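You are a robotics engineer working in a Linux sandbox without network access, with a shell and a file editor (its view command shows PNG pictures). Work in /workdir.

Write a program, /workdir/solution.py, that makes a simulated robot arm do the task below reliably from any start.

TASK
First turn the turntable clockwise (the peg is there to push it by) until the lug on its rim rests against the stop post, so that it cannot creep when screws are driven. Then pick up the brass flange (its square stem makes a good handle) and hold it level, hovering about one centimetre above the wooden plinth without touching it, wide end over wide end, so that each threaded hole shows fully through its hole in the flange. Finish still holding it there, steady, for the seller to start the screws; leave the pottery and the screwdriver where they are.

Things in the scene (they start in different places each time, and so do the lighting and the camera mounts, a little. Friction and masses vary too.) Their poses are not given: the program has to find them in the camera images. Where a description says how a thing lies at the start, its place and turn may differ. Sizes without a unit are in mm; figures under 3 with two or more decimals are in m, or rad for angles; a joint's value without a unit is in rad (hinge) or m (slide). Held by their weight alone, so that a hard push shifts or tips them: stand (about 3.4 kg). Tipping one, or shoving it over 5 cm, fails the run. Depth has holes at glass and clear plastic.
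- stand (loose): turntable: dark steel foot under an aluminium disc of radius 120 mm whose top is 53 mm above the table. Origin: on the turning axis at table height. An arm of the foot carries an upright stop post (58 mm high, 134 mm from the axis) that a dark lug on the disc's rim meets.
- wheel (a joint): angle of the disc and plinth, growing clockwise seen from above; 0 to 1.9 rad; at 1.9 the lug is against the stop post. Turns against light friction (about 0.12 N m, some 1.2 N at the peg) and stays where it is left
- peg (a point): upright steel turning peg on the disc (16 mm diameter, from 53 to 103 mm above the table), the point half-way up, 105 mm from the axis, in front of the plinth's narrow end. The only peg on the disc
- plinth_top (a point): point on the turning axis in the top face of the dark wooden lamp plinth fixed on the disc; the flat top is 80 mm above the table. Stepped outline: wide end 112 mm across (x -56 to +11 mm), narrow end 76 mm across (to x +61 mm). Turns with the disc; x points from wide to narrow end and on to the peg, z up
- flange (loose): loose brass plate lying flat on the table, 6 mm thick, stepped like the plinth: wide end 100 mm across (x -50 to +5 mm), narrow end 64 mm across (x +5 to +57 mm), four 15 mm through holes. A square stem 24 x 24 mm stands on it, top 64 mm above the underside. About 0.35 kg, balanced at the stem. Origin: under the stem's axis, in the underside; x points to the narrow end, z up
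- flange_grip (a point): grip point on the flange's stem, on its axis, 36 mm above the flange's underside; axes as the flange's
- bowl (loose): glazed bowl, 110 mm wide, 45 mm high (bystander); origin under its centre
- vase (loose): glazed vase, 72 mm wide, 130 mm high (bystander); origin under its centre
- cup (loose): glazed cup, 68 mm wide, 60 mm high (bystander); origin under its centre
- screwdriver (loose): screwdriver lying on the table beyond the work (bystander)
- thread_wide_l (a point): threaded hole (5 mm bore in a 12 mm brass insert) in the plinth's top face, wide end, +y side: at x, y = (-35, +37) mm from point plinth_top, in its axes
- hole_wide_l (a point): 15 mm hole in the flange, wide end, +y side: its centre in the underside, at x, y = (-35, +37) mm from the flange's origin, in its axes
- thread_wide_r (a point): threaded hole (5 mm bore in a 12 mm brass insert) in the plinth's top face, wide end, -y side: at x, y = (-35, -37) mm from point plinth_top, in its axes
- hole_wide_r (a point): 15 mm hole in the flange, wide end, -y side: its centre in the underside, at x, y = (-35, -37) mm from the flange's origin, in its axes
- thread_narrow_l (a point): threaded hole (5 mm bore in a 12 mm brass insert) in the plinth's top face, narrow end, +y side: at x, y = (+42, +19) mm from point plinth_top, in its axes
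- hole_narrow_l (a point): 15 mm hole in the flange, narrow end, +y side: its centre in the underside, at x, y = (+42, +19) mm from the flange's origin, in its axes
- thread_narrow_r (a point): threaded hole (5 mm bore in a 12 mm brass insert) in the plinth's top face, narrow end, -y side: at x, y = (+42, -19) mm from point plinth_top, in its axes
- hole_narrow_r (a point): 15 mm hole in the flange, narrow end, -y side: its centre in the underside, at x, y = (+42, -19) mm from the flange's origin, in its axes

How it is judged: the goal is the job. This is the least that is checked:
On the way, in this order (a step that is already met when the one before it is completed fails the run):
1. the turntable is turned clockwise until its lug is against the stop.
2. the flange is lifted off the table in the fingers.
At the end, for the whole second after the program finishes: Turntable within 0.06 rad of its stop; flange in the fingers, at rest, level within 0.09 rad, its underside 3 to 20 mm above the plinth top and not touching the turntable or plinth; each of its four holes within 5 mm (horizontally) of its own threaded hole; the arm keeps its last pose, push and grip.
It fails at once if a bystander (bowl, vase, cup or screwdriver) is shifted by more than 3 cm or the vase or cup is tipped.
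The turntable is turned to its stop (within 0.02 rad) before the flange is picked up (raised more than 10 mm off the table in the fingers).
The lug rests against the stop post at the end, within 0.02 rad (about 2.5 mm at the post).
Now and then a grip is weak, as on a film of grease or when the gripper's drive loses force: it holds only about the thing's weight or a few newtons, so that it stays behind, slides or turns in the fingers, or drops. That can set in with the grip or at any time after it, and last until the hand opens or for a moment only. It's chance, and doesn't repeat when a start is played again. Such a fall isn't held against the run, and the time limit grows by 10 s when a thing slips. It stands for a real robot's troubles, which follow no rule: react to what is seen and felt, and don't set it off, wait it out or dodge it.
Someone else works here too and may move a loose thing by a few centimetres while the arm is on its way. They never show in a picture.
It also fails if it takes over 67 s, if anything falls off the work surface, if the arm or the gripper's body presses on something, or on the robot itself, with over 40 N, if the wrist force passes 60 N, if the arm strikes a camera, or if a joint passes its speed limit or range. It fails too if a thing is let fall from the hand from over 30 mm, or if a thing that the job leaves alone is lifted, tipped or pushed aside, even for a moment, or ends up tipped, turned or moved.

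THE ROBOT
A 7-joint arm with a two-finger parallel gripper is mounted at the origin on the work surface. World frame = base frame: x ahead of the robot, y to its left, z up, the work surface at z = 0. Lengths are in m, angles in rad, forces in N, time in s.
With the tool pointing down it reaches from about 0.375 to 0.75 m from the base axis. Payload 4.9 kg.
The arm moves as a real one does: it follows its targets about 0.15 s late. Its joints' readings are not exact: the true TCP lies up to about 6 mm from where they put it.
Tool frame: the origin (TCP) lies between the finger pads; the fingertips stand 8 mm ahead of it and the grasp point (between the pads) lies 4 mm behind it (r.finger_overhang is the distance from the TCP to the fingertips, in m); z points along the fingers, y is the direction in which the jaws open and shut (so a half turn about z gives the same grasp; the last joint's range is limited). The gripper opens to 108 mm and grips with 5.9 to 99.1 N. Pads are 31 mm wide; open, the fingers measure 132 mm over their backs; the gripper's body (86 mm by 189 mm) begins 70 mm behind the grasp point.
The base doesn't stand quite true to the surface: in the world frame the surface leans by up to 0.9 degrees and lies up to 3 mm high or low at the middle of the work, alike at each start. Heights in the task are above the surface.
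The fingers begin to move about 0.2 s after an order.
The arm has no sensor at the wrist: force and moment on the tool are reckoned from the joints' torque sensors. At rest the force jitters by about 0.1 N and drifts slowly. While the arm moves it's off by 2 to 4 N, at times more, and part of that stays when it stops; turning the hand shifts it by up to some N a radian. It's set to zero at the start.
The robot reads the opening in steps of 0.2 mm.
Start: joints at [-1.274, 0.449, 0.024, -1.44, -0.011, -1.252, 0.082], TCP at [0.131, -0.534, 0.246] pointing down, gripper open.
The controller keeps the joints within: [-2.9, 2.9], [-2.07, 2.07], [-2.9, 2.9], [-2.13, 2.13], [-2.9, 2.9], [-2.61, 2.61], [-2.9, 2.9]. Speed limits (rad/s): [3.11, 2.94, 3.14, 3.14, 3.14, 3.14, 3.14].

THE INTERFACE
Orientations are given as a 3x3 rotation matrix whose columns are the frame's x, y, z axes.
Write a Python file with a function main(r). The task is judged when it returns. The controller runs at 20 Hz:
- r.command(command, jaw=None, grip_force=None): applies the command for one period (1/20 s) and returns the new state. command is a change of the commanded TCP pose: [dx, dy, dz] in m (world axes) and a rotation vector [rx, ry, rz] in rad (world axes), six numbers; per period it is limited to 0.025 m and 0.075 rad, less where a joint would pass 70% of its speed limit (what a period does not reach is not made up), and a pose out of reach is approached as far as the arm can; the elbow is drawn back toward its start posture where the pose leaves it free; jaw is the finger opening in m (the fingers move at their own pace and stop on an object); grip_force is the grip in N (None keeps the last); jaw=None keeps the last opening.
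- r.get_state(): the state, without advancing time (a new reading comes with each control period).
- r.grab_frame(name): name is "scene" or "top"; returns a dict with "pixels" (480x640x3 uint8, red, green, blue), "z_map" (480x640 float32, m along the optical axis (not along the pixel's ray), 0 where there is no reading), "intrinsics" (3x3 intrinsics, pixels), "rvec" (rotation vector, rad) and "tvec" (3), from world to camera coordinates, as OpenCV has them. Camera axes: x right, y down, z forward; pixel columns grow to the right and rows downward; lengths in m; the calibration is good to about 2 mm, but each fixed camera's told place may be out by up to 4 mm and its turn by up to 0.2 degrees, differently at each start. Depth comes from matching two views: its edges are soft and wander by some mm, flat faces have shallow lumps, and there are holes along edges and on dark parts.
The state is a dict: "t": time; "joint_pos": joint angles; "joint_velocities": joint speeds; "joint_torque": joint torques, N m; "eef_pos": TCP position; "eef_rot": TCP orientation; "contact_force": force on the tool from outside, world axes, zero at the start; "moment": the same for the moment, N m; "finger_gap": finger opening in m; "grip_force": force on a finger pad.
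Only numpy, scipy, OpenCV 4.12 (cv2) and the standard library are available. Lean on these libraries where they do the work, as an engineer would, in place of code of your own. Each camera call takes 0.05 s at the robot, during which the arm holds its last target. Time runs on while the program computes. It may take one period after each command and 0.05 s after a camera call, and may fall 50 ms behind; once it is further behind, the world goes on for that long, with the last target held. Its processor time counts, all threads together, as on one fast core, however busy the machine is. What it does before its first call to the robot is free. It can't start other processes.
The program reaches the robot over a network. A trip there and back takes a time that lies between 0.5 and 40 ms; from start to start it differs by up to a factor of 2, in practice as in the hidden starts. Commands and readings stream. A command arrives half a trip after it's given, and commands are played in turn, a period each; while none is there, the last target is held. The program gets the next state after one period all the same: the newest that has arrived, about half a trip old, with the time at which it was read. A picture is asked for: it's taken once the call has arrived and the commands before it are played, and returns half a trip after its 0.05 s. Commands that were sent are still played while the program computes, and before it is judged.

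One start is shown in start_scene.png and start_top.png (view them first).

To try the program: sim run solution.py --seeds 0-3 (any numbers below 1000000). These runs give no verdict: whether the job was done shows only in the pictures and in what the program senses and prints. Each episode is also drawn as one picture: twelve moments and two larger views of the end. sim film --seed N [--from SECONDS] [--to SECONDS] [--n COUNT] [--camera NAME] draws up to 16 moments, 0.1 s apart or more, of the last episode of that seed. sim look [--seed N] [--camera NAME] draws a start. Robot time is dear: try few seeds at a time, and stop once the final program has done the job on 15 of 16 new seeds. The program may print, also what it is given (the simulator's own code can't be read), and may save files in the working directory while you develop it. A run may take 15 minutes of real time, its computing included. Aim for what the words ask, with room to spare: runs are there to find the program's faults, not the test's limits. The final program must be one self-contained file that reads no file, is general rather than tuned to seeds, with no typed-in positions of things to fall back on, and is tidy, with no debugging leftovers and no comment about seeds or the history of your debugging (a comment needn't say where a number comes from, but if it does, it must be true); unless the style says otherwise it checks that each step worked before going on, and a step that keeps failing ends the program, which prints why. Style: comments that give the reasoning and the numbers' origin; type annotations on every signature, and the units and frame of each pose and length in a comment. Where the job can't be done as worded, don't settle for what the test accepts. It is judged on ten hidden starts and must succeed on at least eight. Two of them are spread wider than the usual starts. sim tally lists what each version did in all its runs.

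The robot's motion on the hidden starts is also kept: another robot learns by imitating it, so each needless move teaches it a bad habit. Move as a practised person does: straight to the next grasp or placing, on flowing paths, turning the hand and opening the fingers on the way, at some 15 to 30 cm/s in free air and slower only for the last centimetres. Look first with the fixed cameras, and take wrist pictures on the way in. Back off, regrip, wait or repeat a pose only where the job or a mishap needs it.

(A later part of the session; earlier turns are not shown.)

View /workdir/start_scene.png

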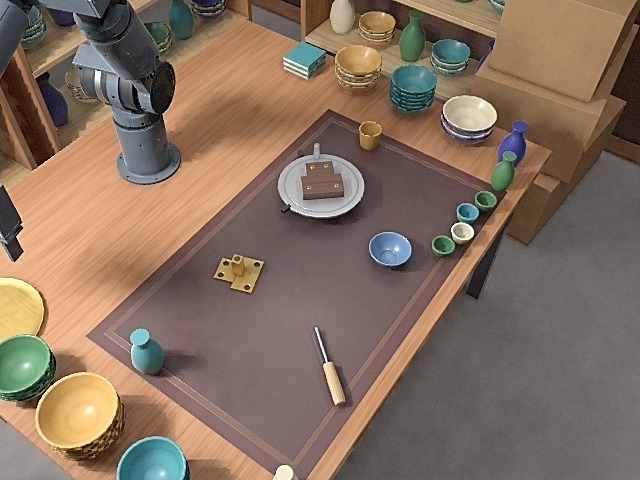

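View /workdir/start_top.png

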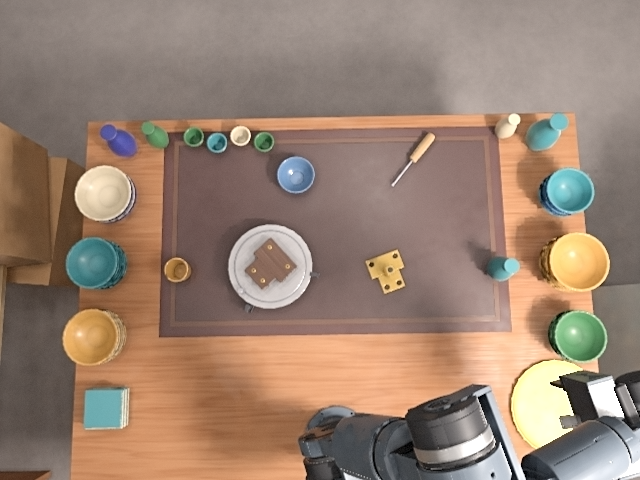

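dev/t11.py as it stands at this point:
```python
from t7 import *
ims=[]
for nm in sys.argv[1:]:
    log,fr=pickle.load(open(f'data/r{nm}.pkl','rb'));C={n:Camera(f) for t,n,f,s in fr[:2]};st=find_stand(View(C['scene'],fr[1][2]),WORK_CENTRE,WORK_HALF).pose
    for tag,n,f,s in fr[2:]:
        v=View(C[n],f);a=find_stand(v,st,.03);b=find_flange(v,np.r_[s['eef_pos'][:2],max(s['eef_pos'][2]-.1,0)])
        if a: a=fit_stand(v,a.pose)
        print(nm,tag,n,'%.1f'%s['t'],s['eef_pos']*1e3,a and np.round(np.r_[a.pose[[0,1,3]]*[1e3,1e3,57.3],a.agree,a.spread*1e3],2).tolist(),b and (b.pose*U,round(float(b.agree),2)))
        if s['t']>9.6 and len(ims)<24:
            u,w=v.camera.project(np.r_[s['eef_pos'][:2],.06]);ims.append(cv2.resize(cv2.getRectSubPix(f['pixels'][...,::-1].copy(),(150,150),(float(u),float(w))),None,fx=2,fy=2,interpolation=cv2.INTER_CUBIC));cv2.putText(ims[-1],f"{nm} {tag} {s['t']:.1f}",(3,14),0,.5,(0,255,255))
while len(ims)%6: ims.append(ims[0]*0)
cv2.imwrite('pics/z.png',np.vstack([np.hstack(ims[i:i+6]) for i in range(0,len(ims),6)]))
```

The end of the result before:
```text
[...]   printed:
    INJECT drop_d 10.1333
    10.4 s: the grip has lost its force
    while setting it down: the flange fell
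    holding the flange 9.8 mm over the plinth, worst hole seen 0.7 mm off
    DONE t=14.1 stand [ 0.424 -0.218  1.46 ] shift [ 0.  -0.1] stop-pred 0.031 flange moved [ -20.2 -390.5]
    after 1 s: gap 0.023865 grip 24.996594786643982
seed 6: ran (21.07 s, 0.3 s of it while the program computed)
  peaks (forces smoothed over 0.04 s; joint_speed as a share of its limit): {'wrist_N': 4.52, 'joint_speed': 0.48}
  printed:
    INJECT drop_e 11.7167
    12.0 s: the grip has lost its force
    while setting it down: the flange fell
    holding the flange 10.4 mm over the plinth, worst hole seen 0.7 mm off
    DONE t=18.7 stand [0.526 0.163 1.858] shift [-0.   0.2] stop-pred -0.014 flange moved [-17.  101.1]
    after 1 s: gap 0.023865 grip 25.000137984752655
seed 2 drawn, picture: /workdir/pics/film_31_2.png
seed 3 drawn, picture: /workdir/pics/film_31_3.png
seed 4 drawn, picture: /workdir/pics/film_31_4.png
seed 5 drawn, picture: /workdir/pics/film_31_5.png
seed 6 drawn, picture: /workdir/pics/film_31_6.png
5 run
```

```bash
cd /workdir; python3 dev/t11.py 3 4 | cut -c1-170
```

View /workdir/pics/z.png

```text
3 turn_to_stop scene 2.8 [ 532.9 -103.6  145.9] [581.6, -195.3, 113.42, 0.85, 0.29] (array([597.9, 103.3,  -4.2,   8.1,   0. ,   0. ]), 0.98)
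3 turn_to_stop scene 5.3 [ 671.  -137.6   86.5] [581.58, -195.75, 43.49, 0.94, 0.3] (array([598.1, 103.2,  -3.9,   8.1,  -0. ,   0. ]), 0.97)
3 pick scene 6.9 [602.5  95.1 123.5] [581.78, -195.99, 43.56, 0.78, 0.32] (array([599. , 101.5,  -1.7,   8.1,   0. ,   0. ]), 0.98)
3 pick scene 7.7 [599.6  98.7  39.6] [581.79, -195.91, 43.53, 0.79, 0.31] (array([598.5, 102.2,  -2.8,   8.1,  -0. ,   0. ]), 1.0)
3 carry scene 8.8 [600.3  98.9  62.9] [581.79, -195.94, 43.57, 0.8, 0.31] (array([595.2, 101.4,  16.3,   8.4,   0. ,   0. ]), 0.99)
3 set_down scene 10.2 [ 585.4 -156.3  179.6] [581.52, -195.78, 43.66, 0.85, 0.34] (array([ 579.6, -143.4,  134. ,   37.6,    0. ,   -0. ]), 0.89)
3 recover scene 10.9 [ 583.5 -177.2  190. ] [581.35, -195.7, 44.09, 0.67, 0.36] (array([ 573.8, -156. ,   77.7,   40.1,    0. ,    0. ]), 0.71)
3 turn_to_stop scene 12.3 [ 657.5 -123.1  150.5] [581.3, -195.63, 43.81, 0.74, 0.35] (array([ 576.9, -159.6,   78.7,   39.9,    0. ,    0. ]), 0.76)
3 turn_to_stop scene 13.7 [ 670.9 -138.4   86.5] [581.37, -195.74, 43.49, 0.75, 0.35] (array([ 576. , -159.4,   78.7,   39.6,    0. ,    0. ]), 0.72)
3 pick scene 15.4 [ 581.4 -161.   196.9] [581.57, -195.93, 43.79, 0.67, 0.36] (array([ 592.7, -168.5,   77.2,  218.8,    0. ,    0. ]), 0.56)
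3 recover scene 15.6 [ 577.6 -162.1  191.6] [581.55, -195.93, 43.8, 0.68, 0.35] (array([ 575.4, -158.2,   78. ,   39.6,    0. ,    0. ]), 0.74)
3 pick scene 16.9 [ 594.2 -170.7  191.3] [581.54, -195.92, 43.71, 0.66, 0.36] (array([ 576.6, -159.4,   78.5,   39.5,    0. ,   -0. ]), 0.79)
3 pick scene 17.7 [ 594.1 -171.1  121.6] [581.33, -195.71, 43.37, 0.76, 0.37] (array([ 591.9, -167.6,   75.6,  218.9,    0. ,    0. ]), 0.56)
3 carry scene 18.8 [ 594.8 -171.4  144.4] [581.68, -195.85, 43.42, 0.8, 0.42] (array([ 588.2, -173.8,   95.4,   39.5,    0. ,    0. ]), 0.68)
3 set_down scene 18.9 [ 595.4 -171.6  151.2] [581.61, -195.91, 43.52, 0.8, 0.41] (array([ 589.6, -175.6,  106.2,   40. ,    0. ,   -0. ]), 0.68)
3 recover scene 20.2 [ 587.3 -191.5  123. ] [581.99, -196.31, 43.33, 0.64, 0.42] (array([ 582.4, -196.4,   80.2,   39.5,   -0. ,    0. ]), 0.83)
3 pick scene 22.0 [ 583.4 -197.6  191.6] [582.11, -195.48, 42.48, 0.68, 0.37] (array([ 581.1, -194.9,   78.2,   39.4,    0. ,    0. ]), 0.84)
3 pick scene 22.8 [ 582.  -197.   121.4] [582.47, -195.69, 42.39, 0.61, 0.51] (array([ 581.2, -195. ,   78.5,   39.1,    0. ,    0. ]), 0.81)
3 align scene 24.0 [ 582.6 -197.1  128.8] [582.03, -195.43, 42.69, 0.78, 0.48] (array([ 578. , -199.5,   90.3,   43.1,    1. ,   -0.3]), 0.8)
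3 align scene 24.1 [ 582.3 -196.8  128.4] [581.91, -195.41, 42.62, 0.72, 0.48] (array([ 577.1, -199.3,   89. ,   44. ,    0. ,    0. ]), 0.75)
3 align scene 24.6 [ 586.9 -192.   128.7] [581.85, -196.28, 43.56, 0.74, 0.52] (array([ 581.5, -195. ,   90.1,   42.9,    2.1,    0.8]), 0.88)
3 align scene 24.8 [ 587.1 -192.2  128.6] [581.98, -196.36, 43.52, 0.75, 0.44] (array([ 581.9, -194.8,   90. ,   42.8,    2.6,    0.1]), 0.88)
4 turn_to_stop scene 4.3 [547.4 305.3 145.3] [561.79, 206.17, 95.67, 0.83, 0.34] (array([ 557.4, -218.2,    1. ,  122.7,   -0. ,    0. ]), 1.0)
4 turn_to_stop scene 6.9 [666.6 229.6  86.2] [561.96, 206.27, 20.5, 0.9, 0.35] (array([ 557.6, -218.4,    1.4,  122.7,   -0. ,    0. ]), 1.0)
4 pick scene 9.2 [ 559.3 -211.   123.9] [561.73, 205.96, 20.47, 0.89, 0.33] (array([ 556.6, -217.4,   -0.7,  122.7,   -0. ,    0. ]), 1.0)
4 pick scene 10.0 [ 556.9 -216.9   42.1] [561.96, 205.92, 20.23, 0.86, 0.34] (array([ 557.3, -217.9,    0.8,  122.7,   -0. ,    0. ]), 1.0)
4 carry scene 11.1 [ 557.4 -217.4   65.7] [561.88, 205.91, 20.32, 0.89, 0.33] (array([ 556.5, -217.9,   20. ,  122.9,   -0. ,    0. ]), 1.0)
4 set_down scene 12.7 [561.5  71.3 184.5] [560.69, 205.17, 21.27, 0.85, 0.64] (array([561.2,  49.2, 135.6,  56. ,   0. ,  -0. ]), 0.93)
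4 recover scene 13.5 [560.8  93.9 196.2] [561.7, 205.99, 20.48, 0.87, 0.38] (array([522.5,  25.4,  -0.5,  86.3,  -0. ,  -0. ]), 1.0)
4 pick scene 15.6 [524.9  27.4 117.4] [561.01, 205.54, 20.52, 0.85, 0.44] (array([522.1,  25.8,  -1.3,  86.3,  -0. ,  -0. ]), 0.99)
4 pick scene 16.4 [522.7  25.5  41.6] [561.54, 205.62, 20.34, 0.87, 0.4] (array([521.7,  26.3,  -2.2,  86.3,   0. ,  -0. ]), 0.98)
4 carry scene 17.5 [522.5  21.9  65.1] [561.43, 205.71, 20.36, 0.88, 0.39] (array([515.1,  24.5,  16.3,  86.8,   0. ,  -0. ]), 0.97)
4 carry scene 19.0 [561.  202.5 166.2] [561.3, 205.99, 20.95, 0.78, 0.52] (array([562.3, 193.6, 131.7,  24.1,   0. ,   0. ]), 0.56)
4 align scene 19.8 [559.6 210.1 128.2] [561.02, 205.88, 20.41, 0.73, 0.52] (array([560.2, 204.5,  86.5,  21. ,  -0. ,   0. ]), 0.92)
4 align scene 19.9 [559.7 209.9 128.5] [561.16, 205.96, 20.13, 0.72, 0.53] (array([561. , 203.6,  87.2,  20.9,  -0. ,   0. ]), 0.93)
4 align scene 20.4 [560.1 213.5 130.2] [561.08, 206.35, 20.5, 0.81, 0.5] (array([561.4, 207.8,  87.9,  20.6,  -0. ,   0. ]), 0.77)
4 align scene 20.5 [560.3 213.5 130.5] [561.03, 206.27, 20.58, 0.81, 0.53] (array([561.9, 207.1,  89.5,  20.7,  -0. ,   0. ]), 0.76)
```

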